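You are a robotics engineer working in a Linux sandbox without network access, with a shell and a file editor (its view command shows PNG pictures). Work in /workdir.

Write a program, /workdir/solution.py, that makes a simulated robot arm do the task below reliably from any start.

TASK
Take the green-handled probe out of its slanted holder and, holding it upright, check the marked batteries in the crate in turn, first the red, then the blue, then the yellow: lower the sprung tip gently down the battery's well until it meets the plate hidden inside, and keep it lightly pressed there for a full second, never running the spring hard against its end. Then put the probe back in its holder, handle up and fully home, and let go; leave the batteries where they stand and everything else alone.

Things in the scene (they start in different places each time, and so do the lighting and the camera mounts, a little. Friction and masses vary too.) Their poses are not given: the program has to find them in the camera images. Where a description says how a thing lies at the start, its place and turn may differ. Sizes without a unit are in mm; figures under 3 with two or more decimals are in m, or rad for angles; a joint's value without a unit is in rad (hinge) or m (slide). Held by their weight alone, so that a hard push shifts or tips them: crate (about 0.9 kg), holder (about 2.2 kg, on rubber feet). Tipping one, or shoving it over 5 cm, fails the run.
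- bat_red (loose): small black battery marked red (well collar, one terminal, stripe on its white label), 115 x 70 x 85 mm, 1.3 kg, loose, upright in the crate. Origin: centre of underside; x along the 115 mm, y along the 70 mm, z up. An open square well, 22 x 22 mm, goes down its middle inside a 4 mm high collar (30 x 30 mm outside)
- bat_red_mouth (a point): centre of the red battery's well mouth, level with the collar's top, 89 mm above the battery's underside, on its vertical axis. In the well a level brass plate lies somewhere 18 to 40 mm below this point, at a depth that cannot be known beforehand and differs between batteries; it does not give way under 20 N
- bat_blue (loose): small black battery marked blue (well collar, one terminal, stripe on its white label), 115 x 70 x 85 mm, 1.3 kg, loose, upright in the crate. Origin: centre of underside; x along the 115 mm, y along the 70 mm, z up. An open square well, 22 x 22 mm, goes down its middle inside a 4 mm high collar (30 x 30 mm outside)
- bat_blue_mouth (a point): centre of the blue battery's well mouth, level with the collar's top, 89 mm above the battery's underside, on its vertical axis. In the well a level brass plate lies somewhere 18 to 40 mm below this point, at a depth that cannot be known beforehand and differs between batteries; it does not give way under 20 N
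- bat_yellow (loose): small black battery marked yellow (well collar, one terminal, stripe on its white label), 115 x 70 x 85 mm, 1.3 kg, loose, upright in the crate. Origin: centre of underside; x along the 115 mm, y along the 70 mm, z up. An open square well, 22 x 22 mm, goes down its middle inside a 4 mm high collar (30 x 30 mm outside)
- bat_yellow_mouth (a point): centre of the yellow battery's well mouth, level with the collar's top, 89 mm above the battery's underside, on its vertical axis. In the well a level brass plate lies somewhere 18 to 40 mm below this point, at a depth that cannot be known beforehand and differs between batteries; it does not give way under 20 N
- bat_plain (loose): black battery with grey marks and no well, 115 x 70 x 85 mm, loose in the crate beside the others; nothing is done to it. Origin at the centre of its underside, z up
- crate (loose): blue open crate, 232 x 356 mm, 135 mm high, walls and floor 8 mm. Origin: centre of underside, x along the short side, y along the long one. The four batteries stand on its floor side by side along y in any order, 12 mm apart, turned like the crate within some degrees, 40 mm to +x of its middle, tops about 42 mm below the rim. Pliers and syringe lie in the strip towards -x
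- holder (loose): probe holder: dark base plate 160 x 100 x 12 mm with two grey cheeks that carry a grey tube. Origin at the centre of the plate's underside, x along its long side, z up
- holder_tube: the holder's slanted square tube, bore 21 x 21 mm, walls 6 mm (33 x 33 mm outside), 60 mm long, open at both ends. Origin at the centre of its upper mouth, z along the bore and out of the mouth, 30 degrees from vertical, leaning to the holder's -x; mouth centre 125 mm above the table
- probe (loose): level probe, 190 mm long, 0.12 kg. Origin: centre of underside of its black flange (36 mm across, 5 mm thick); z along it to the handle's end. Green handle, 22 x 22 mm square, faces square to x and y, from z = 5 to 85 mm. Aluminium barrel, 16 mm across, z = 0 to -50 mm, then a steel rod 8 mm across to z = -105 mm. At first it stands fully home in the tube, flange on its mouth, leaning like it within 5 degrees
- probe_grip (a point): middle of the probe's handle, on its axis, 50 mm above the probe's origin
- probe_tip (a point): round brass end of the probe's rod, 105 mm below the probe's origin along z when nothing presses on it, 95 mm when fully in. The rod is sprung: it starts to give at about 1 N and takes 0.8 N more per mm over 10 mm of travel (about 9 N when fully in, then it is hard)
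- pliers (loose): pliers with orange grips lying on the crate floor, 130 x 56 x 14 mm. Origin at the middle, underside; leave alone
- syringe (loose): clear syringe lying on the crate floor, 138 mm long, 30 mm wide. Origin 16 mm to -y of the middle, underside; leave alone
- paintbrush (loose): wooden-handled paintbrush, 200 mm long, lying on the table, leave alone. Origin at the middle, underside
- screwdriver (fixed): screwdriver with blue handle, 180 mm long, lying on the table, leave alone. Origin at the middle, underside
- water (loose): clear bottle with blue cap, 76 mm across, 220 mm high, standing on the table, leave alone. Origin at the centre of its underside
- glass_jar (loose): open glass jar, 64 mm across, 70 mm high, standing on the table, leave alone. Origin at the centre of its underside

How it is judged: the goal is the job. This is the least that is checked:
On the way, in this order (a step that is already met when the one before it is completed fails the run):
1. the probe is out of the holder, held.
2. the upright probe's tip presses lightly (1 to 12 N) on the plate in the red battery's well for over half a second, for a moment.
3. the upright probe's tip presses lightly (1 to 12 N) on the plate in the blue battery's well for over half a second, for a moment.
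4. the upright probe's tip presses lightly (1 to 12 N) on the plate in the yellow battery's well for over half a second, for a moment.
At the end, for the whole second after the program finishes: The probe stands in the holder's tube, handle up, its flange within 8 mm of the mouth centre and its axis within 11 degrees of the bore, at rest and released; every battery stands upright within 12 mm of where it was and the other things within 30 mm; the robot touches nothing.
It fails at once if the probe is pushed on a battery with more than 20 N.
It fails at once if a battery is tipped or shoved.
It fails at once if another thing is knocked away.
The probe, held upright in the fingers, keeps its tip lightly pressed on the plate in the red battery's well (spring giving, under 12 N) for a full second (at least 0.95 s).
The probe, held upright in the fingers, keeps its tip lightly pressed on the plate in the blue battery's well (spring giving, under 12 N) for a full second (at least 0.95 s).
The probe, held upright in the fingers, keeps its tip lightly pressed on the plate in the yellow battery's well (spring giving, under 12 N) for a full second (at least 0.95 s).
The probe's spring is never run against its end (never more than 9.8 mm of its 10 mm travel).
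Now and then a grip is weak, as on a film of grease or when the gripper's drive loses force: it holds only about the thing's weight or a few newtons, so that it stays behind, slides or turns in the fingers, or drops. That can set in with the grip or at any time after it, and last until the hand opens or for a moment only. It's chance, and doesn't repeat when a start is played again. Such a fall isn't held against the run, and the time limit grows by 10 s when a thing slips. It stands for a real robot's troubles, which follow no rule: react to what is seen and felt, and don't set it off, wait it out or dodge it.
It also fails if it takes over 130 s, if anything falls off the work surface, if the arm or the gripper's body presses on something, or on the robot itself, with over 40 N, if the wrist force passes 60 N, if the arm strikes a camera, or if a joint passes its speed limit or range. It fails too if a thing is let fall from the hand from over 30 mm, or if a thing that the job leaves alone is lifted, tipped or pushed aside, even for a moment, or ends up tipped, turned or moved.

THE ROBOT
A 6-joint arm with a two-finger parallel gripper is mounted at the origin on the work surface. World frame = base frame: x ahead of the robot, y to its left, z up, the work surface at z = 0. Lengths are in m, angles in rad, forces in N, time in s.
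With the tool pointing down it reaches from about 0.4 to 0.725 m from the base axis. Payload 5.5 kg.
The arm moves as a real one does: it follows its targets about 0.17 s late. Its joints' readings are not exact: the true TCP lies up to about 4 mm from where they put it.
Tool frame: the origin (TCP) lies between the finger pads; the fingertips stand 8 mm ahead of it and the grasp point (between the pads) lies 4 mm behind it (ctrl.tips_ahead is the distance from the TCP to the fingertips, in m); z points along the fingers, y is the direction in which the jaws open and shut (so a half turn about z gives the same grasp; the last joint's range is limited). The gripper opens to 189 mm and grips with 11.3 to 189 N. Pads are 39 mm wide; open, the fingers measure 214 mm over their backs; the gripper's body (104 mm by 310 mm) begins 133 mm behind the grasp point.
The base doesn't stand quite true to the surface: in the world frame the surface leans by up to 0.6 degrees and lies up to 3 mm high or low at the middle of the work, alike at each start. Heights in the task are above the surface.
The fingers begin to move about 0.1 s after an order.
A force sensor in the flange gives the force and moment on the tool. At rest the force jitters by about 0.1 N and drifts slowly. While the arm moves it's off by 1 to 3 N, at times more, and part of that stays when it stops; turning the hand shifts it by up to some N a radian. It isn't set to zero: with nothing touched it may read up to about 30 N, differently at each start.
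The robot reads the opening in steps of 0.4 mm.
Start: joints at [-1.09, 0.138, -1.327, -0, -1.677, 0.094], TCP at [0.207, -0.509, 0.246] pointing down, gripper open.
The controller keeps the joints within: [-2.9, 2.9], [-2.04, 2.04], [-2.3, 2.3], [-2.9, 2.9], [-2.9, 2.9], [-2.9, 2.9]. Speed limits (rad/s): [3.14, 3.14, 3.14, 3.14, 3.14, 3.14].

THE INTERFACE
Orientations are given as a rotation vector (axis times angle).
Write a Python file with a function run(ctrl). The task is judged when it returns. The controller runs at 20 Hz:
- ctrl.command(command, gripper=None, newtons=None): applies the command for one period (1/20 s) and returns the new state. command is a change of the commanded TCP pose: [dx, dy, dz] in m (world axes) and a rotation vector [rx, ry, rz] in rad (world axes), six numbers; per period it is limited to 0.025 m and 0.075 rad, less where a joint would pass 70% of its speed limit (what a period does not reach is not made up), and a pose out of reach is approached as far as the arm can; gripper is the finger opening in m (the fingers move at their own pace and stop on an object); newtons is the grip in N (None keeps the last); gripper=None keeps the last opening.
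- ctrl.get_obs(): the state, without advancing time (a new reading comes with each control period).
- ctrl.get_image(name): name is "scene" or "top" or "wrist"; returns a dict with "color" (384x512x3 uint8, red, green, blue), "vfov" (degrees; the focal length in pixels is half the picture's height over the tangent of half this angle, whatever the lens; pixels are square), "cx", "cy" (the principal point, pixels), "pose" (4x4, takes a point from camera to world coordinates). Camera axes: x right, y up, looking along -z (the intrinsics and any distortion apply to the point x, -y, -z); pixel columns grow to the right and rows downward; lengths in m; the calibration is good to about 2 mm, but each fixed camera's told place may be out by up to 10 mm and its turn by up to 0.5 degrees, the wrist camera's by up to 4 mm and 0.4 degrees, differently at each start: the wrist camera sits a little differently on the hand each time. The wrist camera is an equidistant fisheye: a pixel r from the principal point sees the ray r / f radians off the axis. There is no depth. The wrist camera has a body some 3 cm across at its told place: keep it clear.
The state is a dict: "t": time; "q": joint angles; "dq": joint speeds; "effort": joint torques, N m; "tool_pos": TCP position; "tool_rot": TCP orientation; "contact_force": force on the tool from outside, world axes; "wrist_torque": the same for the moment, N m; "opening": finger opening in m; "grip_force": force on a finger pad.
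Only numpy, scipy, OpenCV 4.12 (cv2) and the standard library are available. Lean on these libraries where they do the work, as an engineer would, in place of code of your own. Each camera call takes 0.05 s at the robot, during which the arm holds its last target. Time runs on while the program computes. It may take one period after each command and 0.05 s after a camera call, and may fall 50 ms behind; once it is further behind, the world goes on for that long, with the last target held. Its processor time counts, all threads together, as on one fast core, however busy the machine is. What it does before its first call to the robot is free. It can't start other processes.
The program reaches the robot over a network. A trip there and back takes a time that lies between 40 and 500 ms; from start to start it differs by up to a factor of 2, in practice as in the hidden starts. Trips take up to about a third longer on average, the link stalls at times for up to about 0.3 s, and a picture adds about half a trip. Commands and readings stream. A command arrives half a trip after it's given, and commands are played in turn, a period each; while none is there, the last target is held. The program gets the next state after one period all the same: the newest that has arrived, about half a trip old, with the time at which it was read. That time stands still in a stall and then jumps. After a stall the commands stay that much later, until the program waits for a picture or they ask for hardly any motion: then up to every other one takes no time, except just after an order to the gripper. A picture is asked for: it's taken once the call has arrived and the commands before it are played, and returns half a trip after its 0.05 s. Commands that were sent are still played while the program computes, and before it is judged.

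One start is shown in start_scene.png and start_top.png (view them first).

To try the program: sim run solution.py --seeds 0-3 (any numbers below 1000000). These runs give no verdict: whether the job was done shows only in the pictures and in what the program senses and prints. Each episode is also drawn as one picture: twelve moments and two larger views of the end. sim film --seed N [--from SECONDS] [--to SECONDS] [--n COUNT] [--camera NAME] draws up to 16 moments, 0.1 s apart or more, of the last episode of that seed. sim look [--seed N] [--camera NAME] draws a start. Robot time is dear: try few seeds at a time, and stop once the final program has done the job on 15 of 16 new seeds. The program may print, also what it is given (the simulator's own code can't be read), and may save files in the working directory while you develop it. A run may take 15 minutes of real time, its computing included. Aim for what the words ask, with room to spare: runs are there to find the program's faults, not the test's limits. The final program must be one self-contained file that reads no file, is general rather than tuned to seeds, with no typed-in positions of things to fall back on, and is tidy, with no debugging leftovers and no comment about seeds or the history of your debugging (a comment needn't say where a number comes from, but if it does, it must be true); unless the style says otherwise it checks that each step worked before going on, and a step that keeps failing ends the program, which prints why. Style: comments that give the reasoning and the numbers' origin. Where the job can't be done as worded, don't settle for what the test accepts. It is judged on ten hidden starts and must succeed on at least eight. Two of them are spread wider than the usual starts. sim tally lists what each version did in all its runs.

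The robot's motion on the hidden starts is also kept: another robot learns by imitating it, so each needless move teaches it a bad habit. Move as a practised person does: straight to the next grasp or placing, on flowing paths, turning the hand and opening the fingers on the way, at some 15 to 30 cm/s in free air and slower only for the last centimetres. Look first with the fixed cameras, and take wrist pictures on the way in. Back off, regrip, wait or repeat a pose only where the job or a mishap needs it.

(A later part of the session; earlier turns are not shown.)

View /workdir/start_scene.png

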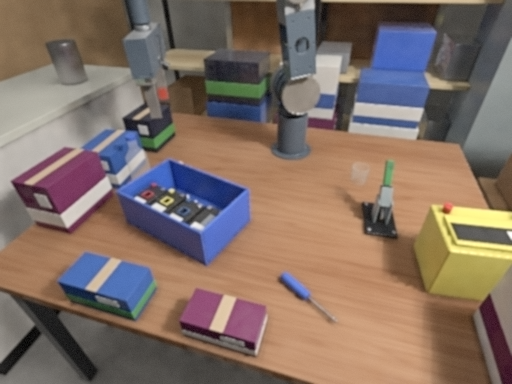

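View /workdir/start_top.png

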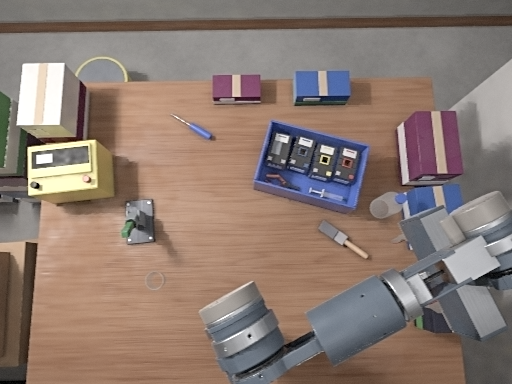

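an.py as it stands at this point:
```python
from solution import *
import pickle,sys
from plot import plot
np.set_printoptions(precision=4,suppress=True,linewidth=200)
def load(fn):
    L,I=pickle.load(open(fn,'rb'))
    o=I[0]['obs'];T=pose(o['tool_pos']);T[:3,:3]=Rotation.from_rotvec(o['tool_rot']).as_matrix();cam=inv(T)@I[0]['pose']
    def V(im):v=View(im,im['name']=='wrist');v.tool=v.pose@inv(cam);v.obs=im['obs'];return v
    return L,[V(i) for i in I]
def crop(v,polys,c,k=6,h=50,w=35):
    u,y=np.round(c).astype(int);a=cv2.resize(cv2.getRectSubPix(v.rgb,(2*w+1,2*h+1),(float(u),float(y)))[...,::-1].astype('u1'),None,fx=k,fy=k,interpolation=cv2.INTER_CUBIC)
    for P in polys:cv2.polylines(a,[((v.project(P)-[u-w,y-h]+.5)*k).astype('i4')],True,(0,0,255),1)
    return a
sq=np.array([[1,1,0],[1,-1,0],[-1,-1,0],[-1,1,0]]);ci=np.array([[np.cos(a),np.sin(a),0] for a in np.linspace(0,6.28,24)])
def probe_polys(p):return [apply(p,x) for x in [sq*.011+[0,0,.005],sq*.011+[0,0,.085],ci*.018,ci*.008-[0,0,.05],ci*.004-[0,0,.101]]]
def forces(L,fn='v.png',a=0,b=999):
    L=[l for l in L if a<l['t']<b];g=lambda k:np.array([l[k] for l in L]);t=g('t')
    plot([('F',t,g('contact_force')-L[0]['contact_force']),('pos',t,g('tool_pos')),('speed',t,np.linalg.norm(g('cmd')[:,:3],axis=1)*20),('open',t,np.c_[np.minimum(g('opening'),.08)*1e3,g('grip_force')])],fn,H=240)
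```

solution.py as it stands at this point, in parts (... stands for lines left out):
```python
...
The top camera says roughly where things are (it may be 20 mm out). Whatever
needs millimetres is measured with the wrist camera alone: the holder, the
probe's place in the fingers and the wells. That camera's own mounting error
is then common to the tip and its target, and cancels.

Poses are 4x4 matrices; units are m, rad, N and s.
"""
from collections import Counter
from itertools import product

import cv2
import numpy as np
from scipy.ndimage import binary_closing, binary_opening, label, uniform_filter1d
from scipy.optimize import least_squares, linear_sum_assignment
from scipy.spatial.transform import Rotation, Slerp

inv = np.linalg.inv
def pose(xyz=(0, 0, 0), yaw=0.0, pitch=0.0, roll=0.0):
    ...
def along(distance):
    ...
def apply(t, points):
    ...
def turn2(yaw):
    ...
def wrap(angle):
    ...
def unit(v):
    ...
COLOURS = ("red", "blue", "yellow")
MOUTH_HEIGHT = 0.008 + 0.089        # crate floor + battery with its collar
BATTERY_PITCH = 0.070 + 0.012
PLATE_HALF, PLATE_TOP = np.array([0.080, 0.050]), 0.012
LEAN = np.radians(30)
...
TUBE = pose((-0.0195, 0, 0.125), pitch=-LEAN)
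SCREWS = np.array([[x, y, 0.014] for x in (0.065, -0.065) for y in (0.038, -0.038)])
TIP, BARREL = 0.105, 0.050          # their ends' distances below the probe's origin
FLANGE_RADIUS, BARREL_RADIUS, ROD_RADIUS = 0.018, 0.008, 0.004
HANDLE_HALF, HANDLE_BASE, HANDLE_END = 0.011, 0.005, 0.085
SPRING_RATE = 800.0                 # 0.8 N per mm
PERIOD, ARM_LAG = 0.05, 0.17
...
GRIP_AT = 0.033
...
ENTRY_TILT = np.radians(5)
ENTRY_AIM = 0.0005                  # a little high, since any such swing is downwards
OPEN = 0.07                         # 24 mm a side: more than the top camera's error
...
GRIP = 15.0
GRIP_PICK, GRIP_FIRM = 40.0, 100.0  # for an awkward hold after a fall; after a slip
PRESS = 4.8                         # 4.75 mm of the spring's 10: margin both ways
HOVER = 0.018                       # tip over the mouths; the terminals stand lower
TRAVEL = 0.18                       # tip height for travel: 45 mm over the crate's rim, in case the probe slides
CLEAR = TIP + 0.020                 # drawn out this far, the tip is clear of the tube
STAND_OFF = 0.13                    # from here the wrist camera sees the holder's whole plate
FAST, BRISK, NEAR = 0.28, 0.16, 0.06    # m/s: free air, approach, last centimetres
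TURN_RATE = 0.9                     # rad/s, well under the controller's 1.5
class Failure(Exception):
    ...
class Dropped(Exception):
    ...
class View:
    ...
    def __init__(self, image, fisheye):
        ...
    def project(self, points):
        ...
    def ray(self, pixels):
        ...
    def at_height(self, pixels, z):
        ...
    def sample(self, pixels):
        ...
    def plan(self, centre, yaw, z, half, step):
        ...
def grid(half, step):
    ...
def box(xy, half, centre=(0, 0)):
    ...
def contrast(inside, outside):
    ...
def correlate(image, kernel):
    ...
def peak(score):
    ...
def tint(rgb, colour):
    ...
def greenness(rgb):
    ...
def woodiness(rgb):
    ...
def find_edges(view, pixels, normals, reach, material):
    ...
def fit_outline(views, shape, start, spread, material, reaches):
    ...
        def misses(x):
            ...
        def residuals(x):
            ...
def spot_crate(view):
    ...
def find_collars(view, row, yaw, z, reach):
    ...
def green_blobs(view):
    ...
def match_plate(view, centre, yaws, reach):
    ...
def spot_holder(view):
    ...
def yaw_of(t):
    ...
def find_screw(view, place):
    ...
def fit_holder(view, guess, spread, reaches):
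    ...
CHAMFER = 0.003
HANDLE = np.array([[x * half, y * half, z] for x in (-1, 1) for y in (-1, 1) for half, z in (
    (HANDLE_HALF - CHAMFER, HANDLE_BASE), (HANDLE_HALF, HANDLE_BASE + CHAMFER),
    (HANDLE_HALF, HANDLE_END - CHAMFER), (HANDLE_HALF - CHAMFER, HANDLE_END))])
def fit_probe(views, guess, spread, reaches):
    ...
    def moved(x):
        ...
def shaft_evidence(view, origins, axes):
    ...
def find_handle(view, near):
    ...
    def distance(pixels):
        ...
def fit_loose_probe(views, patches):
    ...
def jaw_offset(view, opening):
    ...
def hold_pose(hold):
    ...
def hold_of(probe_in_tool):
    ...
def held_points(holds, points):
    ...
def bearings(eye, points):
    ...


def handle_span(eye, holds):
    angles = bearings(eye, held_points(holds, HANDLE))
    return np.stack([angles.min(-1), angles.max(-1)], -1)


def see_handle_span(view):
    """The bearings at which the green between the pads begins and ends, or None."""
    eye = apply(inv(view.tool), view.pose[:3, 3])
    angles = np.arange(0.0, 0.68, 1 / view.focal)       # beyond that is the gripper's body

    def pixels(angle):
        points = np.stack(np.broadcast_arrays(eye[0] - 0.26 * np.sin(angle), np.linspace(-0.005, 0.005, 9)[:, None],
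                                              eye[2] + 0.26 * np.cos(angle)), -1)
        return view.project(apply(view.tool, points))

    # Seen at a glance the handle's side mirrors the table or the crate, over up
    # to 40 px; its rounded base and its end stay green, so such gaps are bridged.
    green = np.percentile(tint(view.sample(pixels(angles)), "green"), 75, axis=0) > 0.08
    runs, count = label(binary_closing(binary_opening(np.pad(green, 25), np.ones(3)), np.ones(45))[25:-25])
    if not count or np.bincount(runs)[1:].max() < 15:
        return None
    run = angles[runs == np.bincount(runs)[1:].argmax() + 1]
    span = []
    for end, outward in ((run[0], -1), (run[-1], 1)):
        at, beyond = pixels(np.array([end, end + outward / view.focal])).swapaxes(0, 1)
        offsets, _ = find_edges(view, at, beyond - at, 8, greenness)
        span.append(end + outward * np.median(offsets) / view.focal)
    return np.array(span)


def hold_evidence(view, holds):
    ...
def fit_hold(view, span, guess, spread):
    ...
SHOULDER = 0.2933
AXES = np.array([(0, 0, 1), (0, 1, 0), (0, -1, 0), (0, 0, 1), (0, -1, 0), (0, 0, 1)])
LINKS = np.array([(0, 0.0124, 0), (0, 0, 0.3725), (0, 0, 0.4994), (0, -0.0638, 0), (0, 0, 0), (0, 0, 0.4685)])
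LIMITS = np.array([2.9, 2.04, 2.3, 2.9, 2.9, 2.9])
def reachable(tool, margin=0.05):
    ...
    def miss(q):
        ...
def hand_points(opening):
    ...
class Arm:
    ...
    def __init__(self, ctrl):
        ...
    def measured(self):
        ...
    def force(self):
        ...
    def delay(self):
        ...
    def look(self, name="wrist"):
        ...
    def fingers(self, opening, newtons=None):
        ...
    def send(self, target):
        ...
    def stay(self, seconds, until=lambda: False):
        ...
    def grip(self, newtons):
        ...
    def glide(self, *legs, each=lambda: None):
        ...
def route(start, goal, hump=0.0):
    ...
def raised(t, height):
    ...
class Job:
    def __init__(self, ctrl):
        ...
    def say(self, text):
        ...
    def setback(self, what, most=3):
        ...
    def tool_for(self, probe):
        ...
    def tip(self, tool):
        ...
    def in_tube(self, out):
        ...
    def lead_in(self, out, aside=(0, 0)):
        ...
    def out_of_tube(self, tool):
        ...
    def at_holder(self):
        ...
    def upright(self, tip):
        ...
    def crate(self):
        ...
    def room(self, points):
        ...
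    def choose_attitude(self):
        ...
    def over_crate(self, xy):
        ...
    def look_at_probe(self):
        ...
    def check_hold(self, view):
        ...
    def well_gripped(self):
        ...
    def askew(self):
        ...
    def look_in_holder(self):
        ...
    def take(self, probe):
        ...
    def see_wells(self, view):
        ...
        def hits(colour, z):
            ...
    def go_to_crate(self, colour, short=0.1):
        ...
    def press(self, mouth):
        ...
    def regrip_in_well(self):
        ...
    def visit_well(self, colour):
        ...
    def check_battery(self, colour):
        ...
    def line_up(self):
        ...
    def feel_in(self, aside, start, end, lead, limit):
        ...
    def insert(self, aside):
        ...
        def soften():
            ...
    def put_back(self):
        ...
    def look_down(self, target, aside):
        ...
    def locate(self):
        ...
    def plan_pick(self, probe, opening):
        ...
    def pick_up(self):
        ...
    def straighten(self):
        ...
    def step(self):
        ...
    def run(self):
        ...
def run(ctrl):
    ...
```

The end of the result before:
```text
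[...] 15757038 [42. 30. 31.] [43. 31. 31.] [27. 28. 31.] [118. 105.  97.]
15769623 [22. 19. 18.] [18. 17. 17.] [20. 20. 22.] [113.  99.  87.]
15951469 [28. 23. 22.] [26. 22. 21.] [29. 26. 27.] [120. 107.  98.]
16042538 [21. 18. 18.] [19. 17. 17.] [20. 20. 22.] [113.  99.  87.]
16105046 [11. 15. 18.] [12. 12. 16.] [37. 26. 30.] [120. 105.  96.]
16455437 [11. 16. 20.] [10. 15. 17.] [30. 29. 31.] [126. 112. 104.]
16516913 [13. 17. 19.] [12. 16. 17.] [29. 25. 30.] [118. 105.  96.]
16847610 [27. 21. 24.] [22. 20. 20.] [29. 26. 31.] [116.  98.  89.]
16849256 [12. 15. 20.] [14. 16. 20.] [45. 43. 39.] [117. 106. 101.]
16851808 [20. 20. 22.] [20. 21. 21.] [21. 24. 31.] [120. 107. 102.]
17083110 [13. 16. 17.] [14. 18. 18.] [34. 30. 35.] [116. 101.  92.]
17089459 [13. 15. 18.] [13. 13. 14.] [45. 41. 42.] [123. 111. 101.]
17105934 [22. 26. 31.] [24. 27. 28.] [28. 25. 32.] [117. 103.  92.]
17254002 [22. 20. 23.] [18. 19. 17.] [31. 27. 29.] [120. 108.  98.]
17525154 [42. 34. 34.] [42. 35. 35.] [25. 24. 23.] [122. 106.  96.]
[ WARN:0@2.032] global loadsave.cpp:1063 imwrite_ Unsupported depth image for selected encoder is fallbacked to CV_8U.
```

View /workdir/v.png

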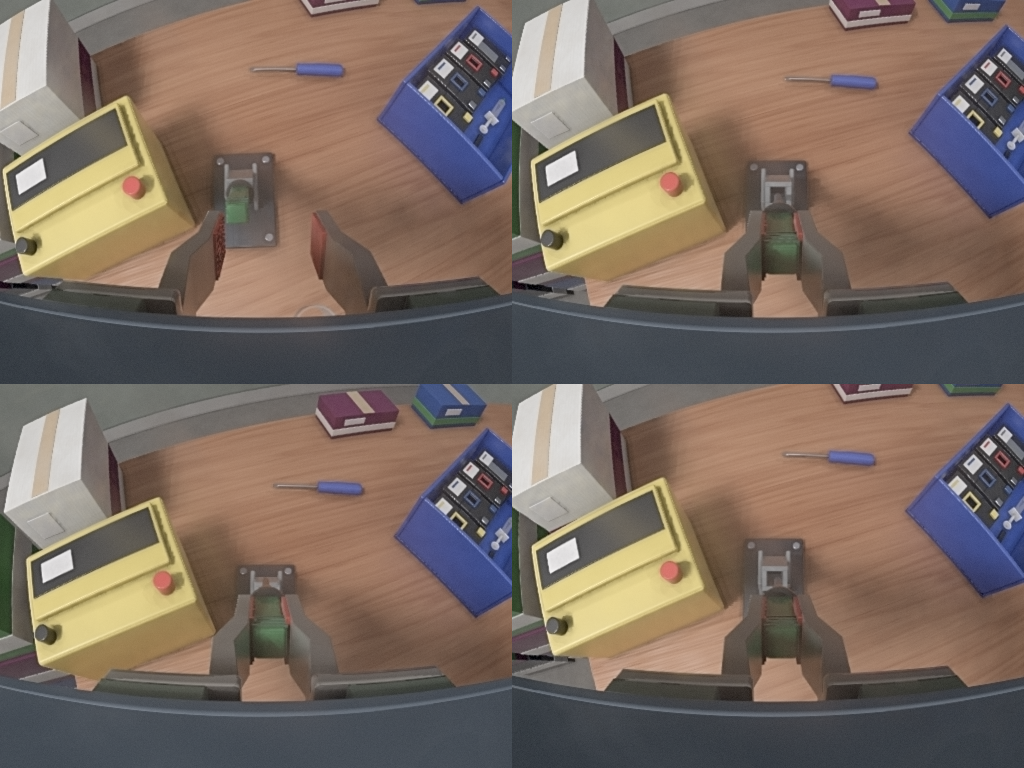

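```bash
cd /workdir && cat > haze.py <<'E'
from an import *
import glob,os
def veil(v):
    c=np.round(v.project(apply(v.tool,[0,0,-.005]))).astype(int)
    p=cv2.blur(v.rgb[c[1]-40:c[1]+40,c[0]-22:c[0]+22],(2,2)).reshape(-1,3);s=p.sum(1)
    return p[s<=np.percentile(s,1.5)].mean(0),np.percentile(p,1,axis=0),c
if __name__=='__main__':
  rows=[]
  for fn in sorted(glob.glob('d/r_*.pkl'),key=os.path.getmtime):
    L,W=load(fn);P=[v for v in W if v.fisheye and .018<v.obs['opening']<.03]
    print(fn[4:12],*[np.r_[veil(v)[1]].round() for v in P[:6]])
  for fn,k in (('d/r_17525154.pkl',[0,1,2,4,5,8,11,14]),('d/r_15757038.pkl',[0,1,2,3,4,5,6,6])):
    L,W=load(fn);P=[v for v in W if v.fisheye and .018<v.obs['opening']<.03];r=[]
    for i in k:
        v=P[min(i,len(P)-1)];_,b,c=veil(v);a=v.rgb[c[1]-45:c[1]+40,c[0]-22:c[0]+22];d=np.maximum(a-b+12,0)*1.5
        g=lambda x:np.dstack([np.clip(tint(x,'green')*500+60,0,255)]*3)
        r.append(np.vstack([np.hstack([a[...,::-1],g(a)]),np.hstack([d[...,::-1],g(d)])]))
    rows.append(np.hstack(r))
  cv2.imwrite('v.png',cv2.resize(np.clip(np.vstack(rows),0,255).astype('u1'),None,fx=2.4,fy=3,interpolation=cv2.INTER_CUBIC))
E
python3 haze.py
```

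View /workdir/v.png

```text
14181541 [32. 32. 23.] [37. 46. 33.] [45. 47. 36.] [39. 49. 34.] [36. 44. 28.] [35. 35. 25.]
14189348 [15. 17. 11.] [21. 26. 22.] [27. 33. 27.] [26. 30. 24.] [20. 23. 19.] [14. 19. 12.]
14644618 [13. 13.  6.] [16. 19. 10.] [17. 24. 13.] [15. 19.  9.] [19. 24. 13.] [13. 13.  6.]
14648720 [ 6. 11.  5.] [11. 18. 12.] [17. 18. 10.] [22. 22. 15.] [32. 33. 26.] [ 7. 10.  5.]
14674857 [30. 28. 20.] [36. 32. 24.] [29. 29. 23.] [33. 35. 29.] [39. 38. 32.] [35. 35. 30.]
14750958 [7. 8. 4.]
14803604 [6. 4. 1.]
14937545 [17. 19. 10.] [26. 31. 25.] [35. 40. 34.] [34. 39. 33.] [34. 39. 34.] [31. 34. 27.]
15035357 [7. 9. 4.] [16. 19. 10.] [23. 22. 14.] [21. 29. 24.] [41. 37. 29.] [21.  9.  4.]
15115923 [11. 12.  4.] [10. 12.  5.] [12. 10.  4.] [15. 18. 10.] [19. 24. 17.] [25. 29. 22.]
15336519 [42. 42. 32.] [50. 43. 33.] [34. 35. 29.] [42. 39. 32.] [46. 45. 35.] [46. 46. 35.]
15371230 [5. 5. 2.]
15605727 [5. 7. 3.] [16. 17. 14.] [28. 23. 16.] [35. 22. 17.] [30. 16. 12.] [29. 27. 18.]
15699015 [30. 25. 18.] [33. 37. 32.] [50. 48. 40.] [39. 38. 31.] [52. 49. 41.] [30. 26. 17.]
15700951 [31. 31. 22.] [36. 33. 25.] [36. 34. 27.] [31. 35. 27.] [40. 36. 29.] [31. 30. 23.]
15704037 [13. 15.  8.] [14. 17. 13.] [17. 20. 15.] [23. 21. 12.] [24. 20. 12.] [13. 14.  7.]
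15713328 [6. 6. 2.] [20. 22. 17.] [30. 30. 23.] [30. 32. 24.] [20. 17. 11.] [8. 6. 2.]
15757038 [38. 34. 25.] [46. 40. 36.] [45. 43. 40.] [42. 37. 32.] [33. 31. 26.] [39. 34. 25.]
15769623 [ 8. 12.  5.] [20. 23. 17.] [27. 28. 23.] [33. 30. 25.] [28. 29. 24.] [ 7. 10.  4.]
15951469 [8. 7. 3.] [21. 20. 14.] [30. 27. 20.] [30. 31. 24.] [16. 14. 10.] [7. 6. 3.]
16042538 [6. 7. 2.] [20. 23. 17.] [26. 29. 24.] [24. 28. 19.] [20. 20. 10.] [20. 20. 10.]
16105046 [13. 12.  7.] [31. 28. 21.] [17. 19. 10.] [33. 25. 18.] [35. 30. 23.] [12. 13.  7.]
16455437 [ 7. 11.  3.] [12. 14.  6.] [13. 14.  5.] [13. 14.  6.] [20. 21. 17.] [22. 23. 16.]
16516913 [ 8. 11.  7.] [24. 24. 16.] [19. 24. 14.] [19. 23. 14.] [21. 24. 15.] [20. 24. 14.]
16847610 [8. 8. 2.] [16. 18. 10.] [22. 23. 15.] [20. 22. 14.] [19. 22. 15.] [18. 21. 14.]
16849256 [37. 33. 26.] [42. 45. 40.] [54. 54. 48.] [50. 50. 42.] [49. 52. 46.] [49. 48. 40.]
16851808 [11. 10.  4.] [43. 35. 25.] [42. 36. 26.] [44. 36. 28.] [34. 28. 20.] [40. 31. 22.]
17083110 [46. 39. 30.] [17. 20. 14.] [25. 27. 20.] [25. 28. 21.] [25. 27. 18.] [22. 25. 17.]
17089459 [10. 12.  3.] [38. 49. 40.] [36. 41. 33.] [42. 49. 39.] [36. 46. 37.] [43. 52. 41.]
17105934 [34. 30. 23.] [37. 35. 30.] [34. 33. 26.] [37. 36. 30.] [41. 38. 30.] [40. 36. 28.]
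17254002 [9. 6. 2.] [19. 21. 17.] [21. 26. 20.] [26. 31. 26.] [25. 30. 22.] [20. 23. 18.]
17525154 [50. 42. 33.] [47. 43. 33.] [52. 43. 33.] [49. 42. 32.] [45. 46. 41.] [46. 48. 43.]
```

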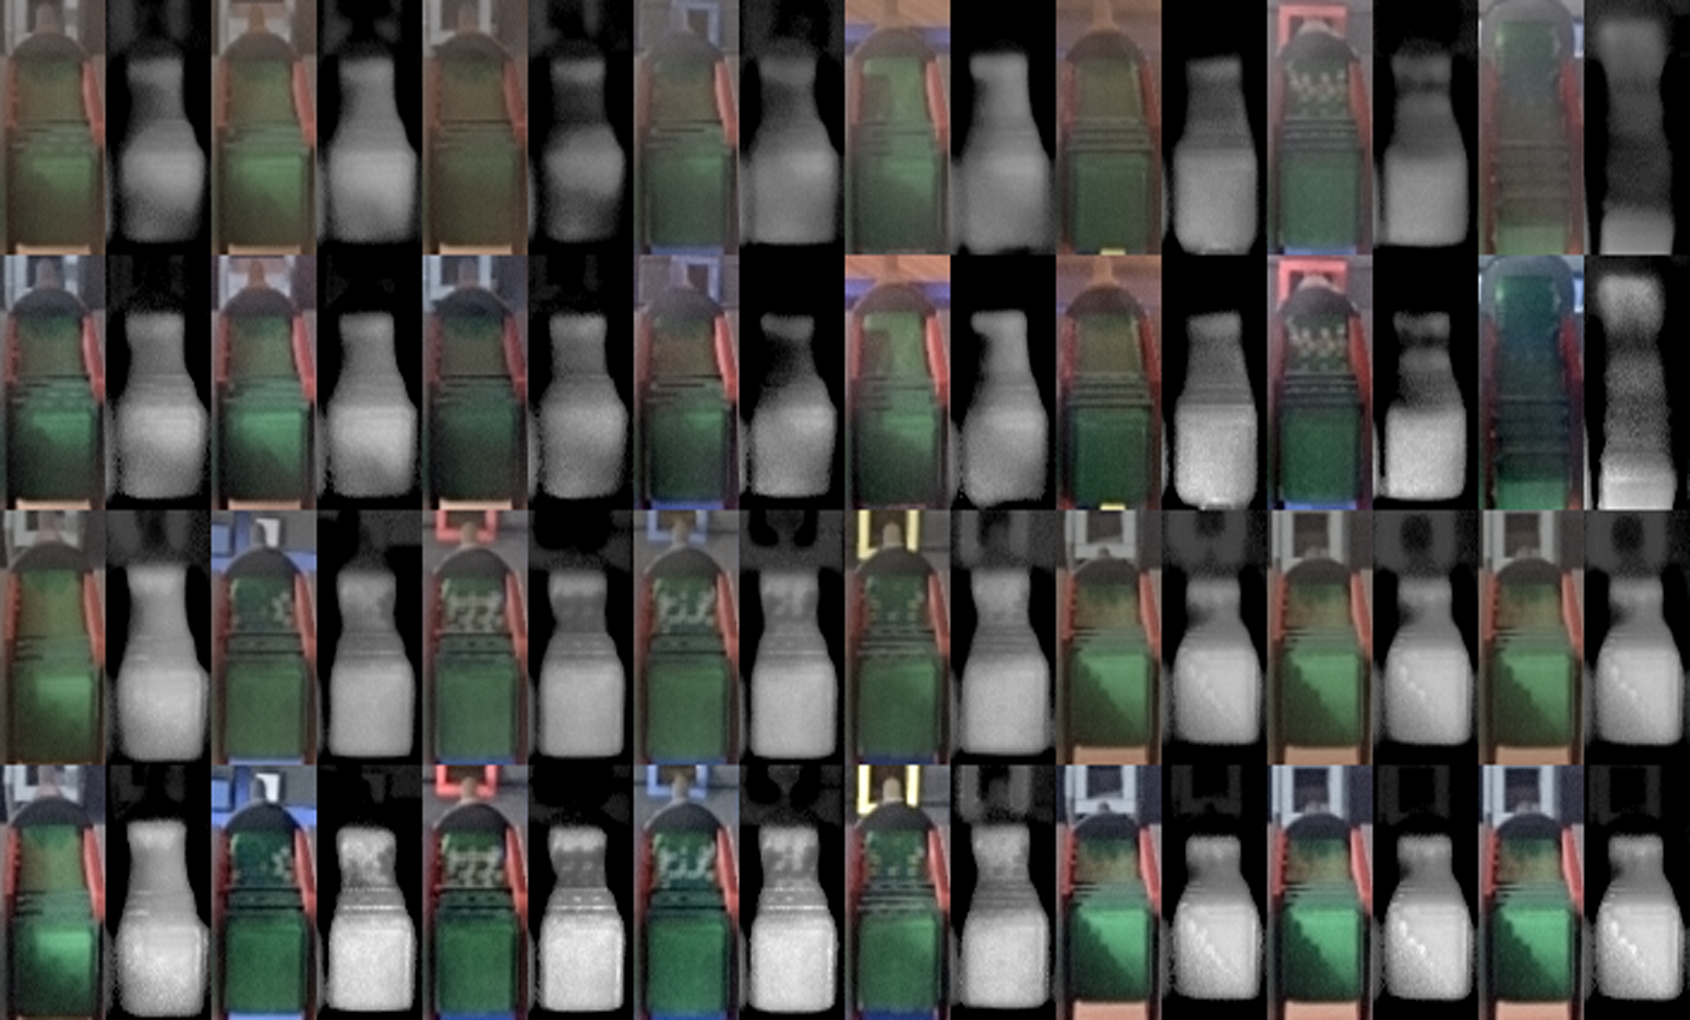

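```bash
cd /workdir && cat > hz.py <<'E'
from an import *
import glob,os,solution,importlib,io,contextlib,types
def smudge(img,a,c=(268,235),s=70):
    lin=(img.astype('f4')/255)**2.2;b=cv2.GaussianBlur(lin,(0,0),35);yy,xx=np.mgrid[:384,:512]
    m=(a*np.exp(-((xx-c[0])**2+(yy-c[1])**2)/2/s**2))[...,None]
    o=255*(lin*(1-m)+m*b)**(1/2.2)
    return np.clip(o+np.random.default_rng(0).normal(0,1.2,o.shape)*(a>0),0,255).astype('u1')
def vision(fn,a,c=(268,235)):
    """the vision chain on the pictures up to the first release"""
    L,I=pickle.load(open(fn,'rb'))
    class C:
        j=0;o=I[0]['obs']
        def get_obs(s):return s.o
        def get_image(s,n):
            im=I[s.j];s.j+=1;s.o=im['obs'];return dict(im,color=smudge(im['color'],a,c)) if n=='wrist' else im
    ct=C();j=Job(ct);arm=j.arm;arm.glide=lambda *a,**k:None;arm.stay=lambda *a,**k:None;j.say=lambda t:None
    def sync():o=I[ct.j]['obs'];T=pose(o['tool_pos']);T[:3,:3]=Rotation.from_rotvec(o['tool_rot']).as_matrix();arm.target=T;return T
    sync();p=j.look_in_holder();R={'holder':(j.holder@TUBE)[:3,3]*1e3,'probe':None if p is None else apply(p,(0,0,GRIP_AT))*1e3,'holds':[],'slips':0}
    if p is None:return R
    k=[i for i,l in enumerate(L) if l['k'].get('gripper')==0][0];o=L[k+12];T=pose(o['tool_pos']);T[:3,:3]=Rotation.from_rotvec(o['tool_rot']).as_matrix()
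    j.hold=hold_of(inv(T)@p);j.setback=lambda *a,**k:None
    while ct.j<len(I) and .018<I[ct.j]['obs']['opening']<.03 and len(R['holds'])<9:
        sync();v,s=j.look_at_probe();R['slips']+=s;R['holds'].append(apply(hold_pose(j.hold),(0,0,-BARREL))[[0,2]]*1e3)
        if not j.at_holder():j.see_wells(v)
    R['holds']=np.array(R['holds']);R['mouths']=np.array([j.mouths[c] for c in COLOURS])*1e3;R['seen']=min(len(j.sightings[c]) for c in COLOURS)
    return R
CLEAN='14181541 14189348 14648720 15699015 15700951 15704037 15951469 16455437 16516913 16847610 16849256 16851808 17083110 17089459'.split()
def one(n):
    fn=f'd/r_{n}.pkl';r0=vision(fn,0);s=f"{n} {r0['slips']} {r0['holds'][0].round(1)}"
    for a,c in ((.1,(268,235)),(.2,(268,235)),(.3,(268,235)),(.25,(268,170)),(.25,(210,260))):
        r=vision(fn,a,c)
        if r['probe'] is None:s+=' | NOPROBE %.1f'%np.linalg.norm(r['holder']-r0['holder'])+' '*13;continue
        s+=' | h%.1f p%.1f s%d x%4.1f m%.1f/%d'%(np.linalg.norm(r['holder']-r0['holder']),np.linalg.norm(r['probe']-r0['probe']),r['slips'],np.abs(r['holds']-r0['holds'])[:,0].max(),np.abs(r['mouths']-r0['mouths'])[:,:2].max(),r['seen'])
    return s
if __name__=='__main__':
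    from multiprocessing import Pool
    cv2.setNumThreads(1)
    print(*Pool(os.cpu_count()).map(one,CLEAN),sep='\n')
    r=vision('d/r_17525154.pkl',0);print(r['holds'].round(1).tolist(),r['slips'],r['seen'])
E
nproc; time OMP_NUM_THREADS=1 python3 hz.py
```

```text
4
multiprocessing.pool.RemoteTraceback: 
"""
Traceback (most recent call last):
  File "/workdir/hz.py", line 29, in one
    fn=f'd/r_{n}.pkl';r0=vision(fn,0);s=f"{n} {r0['slips']} {r0['holds'][0].round(1)}"
                                                             ~~~~~~~~~~~^^^
IndexError: index 0 is out of bounds for axis 0 with size 0
"""

The above exception was the direct cause of the following exception:

Traceback (most recent call last):
  File "/workdir/hz.py", line 38, in <module>
    print(*Pool(os.cpu_count()).map(one,CLEAN),sep='\n')
           ~~~~~~~~~~~~~~~~~~~~~~~~^^^^^^^^^^^
IndexError: index 0 is out of bounds for axis 0 with size 0

real	0m42.903s
user	2m24.299s
sys	0m3.569s
```

```bash
cd /workdir && sed -i "s/^CLEAN='14181541 14189348 /CLEAN='/; s/{r0\['holds'\]\[0\].round(1)}/{np.round(r0['holds'][:1],1)}/" hz.py && time OMP_NUM_THREADS=1 python3 hz.py
```

```text
multiprocessing.pool.RemoteTraceback: 
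"""
Traceback (most recent call last):
  File "/workdir/hz.py", line 33, in one
    s+=' | h%.1f p%.1f s%d x%4.1f m%.1f/%d'%(np.linalg.norm(r['holder']-r0['holder']),np.linalg.norm(r['probe']-r0['probe']),r['slips'],np.abs(r['holds']-r0['holds'])[:,0].max(),np.abs(r['mouths']-r0['mouths'])[:,:2].max(),r['seen'])
                                                                                                                                        ~~~~~~~~~~~~~~~~~~~~~~~~~~~~~~^^^^^
IndexError: too many indices for array: array is 1-dimensional, but 2 were indexed
"""

The above exception was the direct cause of the following exception:

Traceback (most recent call last):
  File "/workdir/hz.py", line 38, in <module>
    print(*Pool(os.cpu_count()).map(one,CLEAN),sep='\n')
           ~~~~~~~~~~~~~~~~~~~~~~~~^^^^^^^^^^^
IndexError: too many indices for array: array is 1-dimensional, but 2 were indexed

real	0m36.775s
user	2m8.148s
sys	0m3.732s
```

```bash
cd /workdir && python3 - <<'E'
s=open('hz.py').read()
s=s.replace("    if p is None:return R\n","    if p is None or ct.j>3:R['probe']=None;return R\n    ct.j=[i for i,im in enumerate(I) if .018<im['obs']['opening']<.03][0]\n")
s=s.replace("    for a,c in (","    if r0['probe'] is None:return s+' none'\n    for a,c in (")
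open('hz.py','w').write(s)
E
time OMP_NUM_THREADS=1 python3 hz.py
```

```text
14648720 0 [[-0.5 83.6]] | h0.2 p0.1 s0 x 0.2 m0.3/4 | h0.1 p0.1 s0 x 0.4 m0.2/4 | h0.1 p0.1 s0 x 0.4 m0.2/4 | h0.1 p0.1 s0 x 0.3 m0.2/4 | h0.1 p0.1 s0 x 0.3 m0.1/4
15699015 0 [[ 7.7 83.3]] | h0.2 p0.2 s0 x 0.5 m0.2/4 | h0.3 p0.3 s0 x 0.4 m0.3/4 | h0.3 p0.4 s2 x 3.1 m0.4/4 | h0.2 p0.3 s0 x 0.0 m0.2/4 | h0.2 p0.2 s0 x 0.3 m0.2/4
15700951 0 [[ 2.9 83.8]] | h0.2 p0.2 s0 x 0.1 m0.1/4 | h0.2 p0.2 s0 x 0.1 m0.2/4 | h0.2 p0.2 s0 x 0.1 m0.2/4 | h0.2 p0.2 s0 x 0.2 m0.2/4 | h0.0 p0.1 s0 x 0.1 m0.1/4
15704037 0 [[-0.8 83.7]] | h0.3 p0.3 s0 x 0.1 m0.1/4 | h0.1 p0.1 s0 x 0.3 m0.2/4 | h0.3 p0.2 s0 x 0.4 m0.2/4 | h0.1 p0.1 s0 x 0.3 m0.2/4 | h0.2 p0.2 s0 x 0.2 m0.2/4
15951469 0 [[-0.7 83.5]] | h0.3 p0.3 s0 x 0.4 m0.3/4 | h0.3 p0.2 s0 x 0.3 m0.3/4 | h0.3 p0.2 s3 x 4.8 m0.4/4 | h0.3 p0.2 s0 x 0.0 m0.4/4 | h0.5 p0.3 s0 x 0.4 m0.4/4
16455437 0 [[-1.2 83.4]] | h0.2 p0.1 s0 x 0.4 m0.1/7 | h0.1 p0.2 s0 x 0.3 m0.1/7 | h0.1 p0.2 s0 x 0.4 m0.1/7 | h0.1 p0.1 s0 x 0.4 m0.1/7 | h0.1 p0.1 s0 x 0.3 m0.1/7
16516913 0 [[ 3.4 83.6]] | h0.5 p0.5 s0 x 0.5 m0.1/7 | h0.5 p0.5 s0 x 0.4 m0.1/7 | h0.6 p0.6 s0 x 0.6 m0.1/7 | h0.5 p0.5 s0 x 0.4 m0.2/7 | h0.5 p0.5 s0 x 0.5 m0.2/7
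16847610 0 [[-1.  83.4]] | h0.2 p0.6 s0 x 0.4 m0.2/6 | h0.3 p0.8 s0 x 0.1 m0.4/6 | h0.3 p0.7 s0 x 0.2 m0.3/6 | h0.3 p1.0 s0 x 0.3 m0.5/6 | h0.3 p0.8 s0 x 0.5 m0.3/6
16849256 0 [[-1.5 83.5]] | h1.0 p1.0 s0 x 0.3 m0.1/6 | h0.8 p0.8 s0 x 0.4 m0.1/6 | h1.1 p1.1 s3 x83.4 m0.2/6 | h0.7 p0.7 s0 x 0.1 m0.2/6 | h0.8 p0.8 s0 x 0.4 m0.3/6
16851808 0 [[-0.2 83.4]] | h0.2 p0.2 s0 x 0.2 m0.5/6 | h0.3 p0.2 s0 x 0.2 m0.6/6 | h0.4 p0.4 s0 x 0.3 m0.6/6 | h0.3 p0.2 s0 x 0.4 m0.6/6 | h0.4 p0.4 s0 x 0.1 m0.5/6
17083110 0 [[-0.9 83.4]] | h0.3 p0.2 s0 x 0.0 m0.2/7 | h0.3 p0.3 s0 x 0.2 m0.3/7 | h0.4 p0.6 s0 x 0.5 m0.3/6 | h0.4 p0.6 s0 x 0.3 m0.3/6 | h0.4 p0.3 s0 x 0.0 m0.1/7
17089459 0 [[-0.1 83.6]] | h0.2 p0.2 s0 x 0.5 m0.2/7 | h0.2 p0.2 s0 x 0.1 m0.2/7 | h0.2 p0.3 s0 x 0.2 m0.2/7 | h0.2 p0.3 s0 x 0.6 m0.4/7 | h0.2 p0.2 s0 x 0.6 m0.2/7
[[-15.4, 86.9], [-5.7, 95.0], [-19.9, 104.3], [-15.5, 95.7], [-45.6, 48.8], [-45.6, 48.8], [-45.6, 48.8], [-49.8, 74.4], [-49.8, 74.4]] 6 1

real	0m40.322s
user	2m19.705s
sys	0m3.892s
```

```bash
cd /workdir && cp solution.py sol_v43.py && python3 - <<'E'
s=open('solution.py').read()
def rep(a,b,n=1):
    global s
    assert s.count(a)==n,(a,s.count(a))
    s=s.replace(a,b)
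rep("from collections import Counter\n","from collections import Counter\nfrom copy import copy\n")
rep('''def see_handle_span(view):
    """The bearings at which the green between the pads begins and ends, or None."""
''','''def unveiled(view):
    """The picture less the veil that glare or a smudge lays over the fingers, which
    can drown the shaded handle's green. The flange and the gaps beside the pads are
    black (about 10 in a clear picture), so the darkest pixels there show the veil."""
    patch = cv2.getRectSubPix(view.rgb, (44, 80), tuple(view.project(view.tool[:3, 3])))
    veil = np.maximum(np.percentile(cv2.blur(patch, (2, 2)), 1, axis=(0, 1)) - 10, 0).astype(np.float32)
    clear = copy(view)
    clear.rgb = np.maximum(view.rgb - veil, 0) * (1 + veil.mean() / 100)
    return clear


def see_handle_span(view):
    """The bearings at which the green between the pads begins and ends, or None."""
    view = unveiled(view)
''')
open('solution.py','w').write(s)
E
sed -i "s/((.1,(268,235)),(.2,(268,235)),(.3,(268,235)),(.25,(268,170)),(.25,(210,260)))/((.15,(268,235)),(.3,(268,235)),(.45,(268,235)),(.4,(268,170)),(.4,(250,290)))/" hz.py; OMP_NUM_THREADS=1 python3 hz.py
cat > sp.py <<'E'
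from an import *
import sol_v43 as old,glob,os
for fn in sorted(glob.glob('d/r_*.pkl'),key=os.path.getmtime):
    L,W=load(fn);P=[v for v in W if v.fisheye and .018<v.obs['opening']<.03];o=[]
    for v in P:
        a,b=old.see_handle_span(v),see_handle_span(v)
        o.append('None%d%d'%(a is None,b is None) if a is None or b is None else '%.1f,%.1f'%tuple((b-a)*v.focal))
    print(fn[4:12],*o)
print([(see_handle_span(v)*v.focal).round(1).tolist() for v in P])
E
python3 sp.py
```

```text
14648720 0 [[-0.5 83.6]] | h0.1 p0.1 s0 x 0.3 m0.2/4 | h0.1 p0.1 s0 x 0.4 m0.2/4 | h0.1 p0.1 s0 x 0.0 m0.2/4 | h0.2 p0.2 s0 x 1.1 m0.2/4 | h0.1 p0.0 s2 x51.5 m0.2/4
15699015 0 [[ 7.7 83.3]] | h0.1 p0.2 s0 x 0.0 m0.2/4 | h0.3 p0.4 s0 x 0.1 m0.4/4 | h0.5 p0.6 s0 x 0.2 m0.5/4 | h0.3 p0.5 s0 x 0.3 m0.3/4 | h0.2 p0.2 s0 x 0.0 m0.2/4
15700951 0 [[ 3.  83.8]] | h0.2 p0.2 s0 x 0.2 m0.1/4 | h0.2 p0.2 s0 x 0.2 m0.2/4 | h0.1 p0.1 s0 x 0.5 m0.1/4 | h0.1 p0.1 s0 x 0.4 m0.1/4 | h0.2 p0.2 s0 x 0.2 m0.1/4
15704037 0 [[-0.8 83.7]] | h0.4 p0.3 s0 x 0.4 m0.2/4 | h0.3 p0.2 s0 x 0.3 m0.2/4 | h0.3 p0.2 s2 x34.7 m0.2/4 | h0.1 p0.2 s0 x 0.2 m0.3/4 | h0.1 p0.1 s0 x 0.3 m0.2/4
15951469 0 [[-0.7 83.5]] | h0.2 p0.2 s0 x 0.1 m0.2/4 | h0.3 p0.2 s0 x 0.1 m0.4/4 | h0.2 p0.3 s0 x 0.2 m0.4/4 | h0.3 p0.2 s0 x 0.3 m0.5/4 | h0.3 p0.2 s1 x 3.3 m0.3/4
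16455437 0 [[-1.2 83.4]] | h0.1 p0.1 s0 x 0.3 m0.1/7 | h0.1 p0.2 s0 x 0.4 m0.1/7 | h0.1 p0.2 s0 x 0.5 m0.1/6 | h0.1 p0.3 s0 x 0.6 m0.2/6 | h0.2 p0.2 s0 x 0.3 m0.1/7
16516913 0 [[ 3.4 83.6]] | h0.6 p0.6 s0 x 0.5 m0.2/7 | h0.6 p0.6 s0 x 0.4 m0.1/7 | h0.7 p0.8 s0 x 0.3 m0.2/6 | h0.5 p0.6 s0 x 0.3 m0.1/6 | h0.6 p0.5 s0 x 0.6 m0.1/7
16847610 0 [[-1.  83.4]] | h0.3 p0.8 s0 x 0.0 m0.4/6 | h0.3 p0.7 s0 x 0.0 m0.3/6 | h0.4 p1.3 s0 x 0.6 m1.7/5 | h0.3 p1.3 s0 x 0.0 m1.6/5 | h0.3 p0.9 s0 x 0.2 m0.3/6
16849256 0 [[-1.5 83.5]] | h0.5 p0.6 s0 x 0.0 m0.1/6 | h1.1 p1.1 s0 x 0.1 m0.2/6 | h1.1 p1.1 s0 x 0.1 m0.2/6 | h0.9 p0.9 s0 x 0.0 m0.3/6 | h0.7 p0.7 s0 x 0.1 m0.1/6
16851808 0 [[-0.2 83.4]] | h0.3 p0.3 s0 x 0.2 m0.6/6 | h0.4 p0.4 s0 x 0.3 m0.6/6 | h0.4 p0.4 s0 x 0.5 m0.5/6 | h0.4 p0.4 s0 x 0.5 m0.6/6 | h0.4 p0.4 s0 x 0.1 m0.5/6
17083110 0 [[-1.  83.4]] | h0.3 p0.4 s0 x 0.5 m0.2/7 | h0.4 p0.6 s0 x 0.1 m0.3/6 | h0.5 p0.7 s0 x 0.2 m0.3/6 | h0.6 p1.3 s0 x 0.4 m0.2/6 | h0.3 p0.4 s0 x 0.4 m0.3/7
17089459 0 [[-0.1 83.6]] | h0.3 p0.4 s0 x 0.5 m0.3/7 | h0.2 p0.3 s0 x 0.2 m0.2/7 | h0.4 p0.4 s0 x 1.2 m0.4/6 | h0.1 p0.3 s0 x 0.3 m0.7/6 | h0.3 p0.3 s0 x 0.2 m0.2/7
[[-3.5, 83.2], [-3.5, 83.2], [-3.5, 83.2], [-3.5, 83.2], [-3.5, 83.2], [-3.5, 83.2], [-3.5, 83.2], [-3.5, 83.2], [-3.5, 83.2]] 0 1
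14181541 -0.0,-0.1 0.0,-0.2 -0.0,-0.0 0.0,-0.1 0.1,-0.1 -0.0,-0.0
14189348 0.0,-0.1 -0.0,-0.0 0.0,-0.1 0.0,-0.1 0.0,-0.1 0.0,-0.1
14644618 -0.0,-0.0 1.8,-0.1 0.2,-1.1 1.8,-0.3 0.2,-0.9 -0.0,-0.0
14648720 -0.0,-0.0 0.0,-0.0 0.0,-0.0 0.2,-0.1 0.1,-0.0 0.0,-0.0
14674857 0.0,-0.0 0.1,-0.0 -0.0,-0.1 0.0,-0.1 -0.0,-0.1 -0.0,-0.1 -0.0,-0.0
14750958 -0.0,-0.0
14803604 0.0,0.0
14937545 -0.0,-0.0 0.0,-1.4 0.1,-0.0 0.0,-0.0 0.0,-0.0 0.0,-0.0 0.0,-0.1
15035357 0.0,0.0 -0.0,-0.1 -0.0,-0.0 0.0,-0.1 0.0,-0.1 -33.0,0.0 0.0,0.1 -0.0,-0.0 0.0,-0.0 -0.0,-0.0 -0.0,-0.0
15115923 -0.0,-0.0 0.0,-0.1 0.0,-0.0 0.0,-0.0 0.0,-0.0 -0.0,-0.0 0.0,-0.0 0.0,-0.0
15336519 -0.0,-0.1 0.1,-0.0 0.5,-0.0 -0.0,-0.1 -0.0,-0.0 -0.0,0.0 -0.0,-0.0 -0.0,0.0 -0.0,0.0 -0.0,0.0 -0.0,0.0 -0.0,-0.0 -0.0,0.0 0.5,-0.0 0.2,0.0
15371230 0.0,0.0
15605727 0.0,0.0 0.0,-0.1 -0.0,0.0 -0.0,0.0 -48.4,0.0 -0.0,-0.0 -0.0,0.0
15699015 -0.0,0.1 0.1,-0.1 0.0,-0.0 0.1,-0.0 -74.7,-0.0 -0.0,0.0
15700951 0.0,-0.1 -0.0,-0.0 -0.0,-0.0 0.0,-0.0 -0.0,-0.0 -0.0,-0.1
15704037 -0.0,-0.0 0.0,-0.1 0.0,-0.0 0.1,-0.0 -0.0,-0.0 0.0,-0.0
15713328 0.0,0.0 -0.0,-0.0 0.0,-0.1 0.1,-0.2 -0.0,-0.0 0.0,0.0 0.0,0.0 0.0,0.0 0.0,0.0
15757038 0.0,0.2 -0.0,-0.1 -0.0,-0.1 -0.1,-0.1 -0.1,-0.4 0.1,0.1 0.1,0.1
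15769623 0.0,-0.0 0.2,-0.0 0.0,-0.0 0.6,-0.0 0.1,-0.0 -0.0,-0.0 0.0,0.0 0.0,0.0 -0.0,-0.0 0.0,0.0
15951469 0.0,0.0 1.6,-0.0 -0.0,-0.1 1.9,-0.3 0.9,-0.0 0.0,0.0
16042538 0.0,0.0 0.0,-0.0 0.1,-0.0 -0.0,-0.0 -0.0,-0.0 -0.0,-0.1 -0.0,-0.0 0.0,0.0
16105046 0.0,-0.0 -0.0,-0.0 -0.0,-0.0 -0.0,-0.0 -0.0,-0.0 0.0,-0.0
16455437 -0.0,-0.0 0.0,-0.0 0.0,-0.0 -0.0,-0.0 -0.0,-0.0 0.1,-0.1 -0.0,-0.0 0.0,-0.0 -0.0,-0.0
16516913 -0.0,-0.0 0.0,-0.0 0.1,-0.3 0.1,-0.2 0.1,-0.3 0.1,-0.2 0.1,-0.1 0.0,-0.1 0.0,-0.0
16847610 0.0,0.0 0.0,-0.1 0.1,-0.0 0.1,-0.0 0.0,-0.0 0.1,-0.0 0.1,-0.0 0.1,-0.0 0.0,0.0
16849256 0.0,-0.0 0.0,-0.0 0.1,-0.0 0.1,-0.0 0.1,-0.0 0.1,-0.0 -0.0,-0.1 0.1,-0.0 0.0,-0.0
16851808 -0.0,0.0 -0.1,-0.0 -0.1,-0.2 -0.1,-0.0 -0.1,-0.0 -0.1,-0.0 -23.8,-0.0 0.1,-0.0 -0.0,0.0
17083110 -0.1,-0.4 0.0,-0.0 -0.0,-0.0 -0.0,-0.0 0.0,-0.0 0.0,-0.0 0.1,-0.0 0.0,-0.0 -0.1,0.3
17089459 0.0,-0.0 0.0,-0.2 -0.0,0.0 0.0,-0.1 -0.0,-0.0 0.0,-0.1 0.1,-0.1 0.0,-0.0 -0.0,-0.0
17105934 -0.0,-0.0 0.0,-0.0 0.0,-0.0 0.1,-0.0 0.1,-0.0 0.1,-0.0 -26.3,-0.0 -35.7,-0.0 0.0,0.0
17254002 0.0,0.0 -0.0,-0.1 0.0,-0.1 -0.0,-0.0 0.0,-0.0 0.0,-0.0 0.0,-0.0 0.0,-0.0 0.0,-0.0 -0.0,-0.0
17525154 0.0,20.0 0.1,0.4 0.0,19.8 -0.0,15.8 0.1,-0.4 0.1,-0.1 0.1,-0.2 -29.9,-0.0 -30.3,0.0 -30.5,-2.1 0.1,-0.6 -0.1,-0.2 0.0,0.0 -68.8,0.1 -68.8,0.0 -68.6,0.0 -139.2,0.0 -131.8,0.0 -64.5,0.0
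[[100.0, 161.1], [100.2, 160.8], [100.1, 161.0], [100.1, 161.0], [123.0, 160.8], [98.6, 162.1], [99.1, 161.9], [99.6, 162.2], [99.5, 162.7], [99.2, 162.8], [99.4, 161.0], [130.3, 161.6], [86.3, 171.7], [86.2, 171.3], [86.2, 172.2], [86.3, 171.5], [15.7, 172.2], [23.0, 171.6], [86.5, 171.5]]
```

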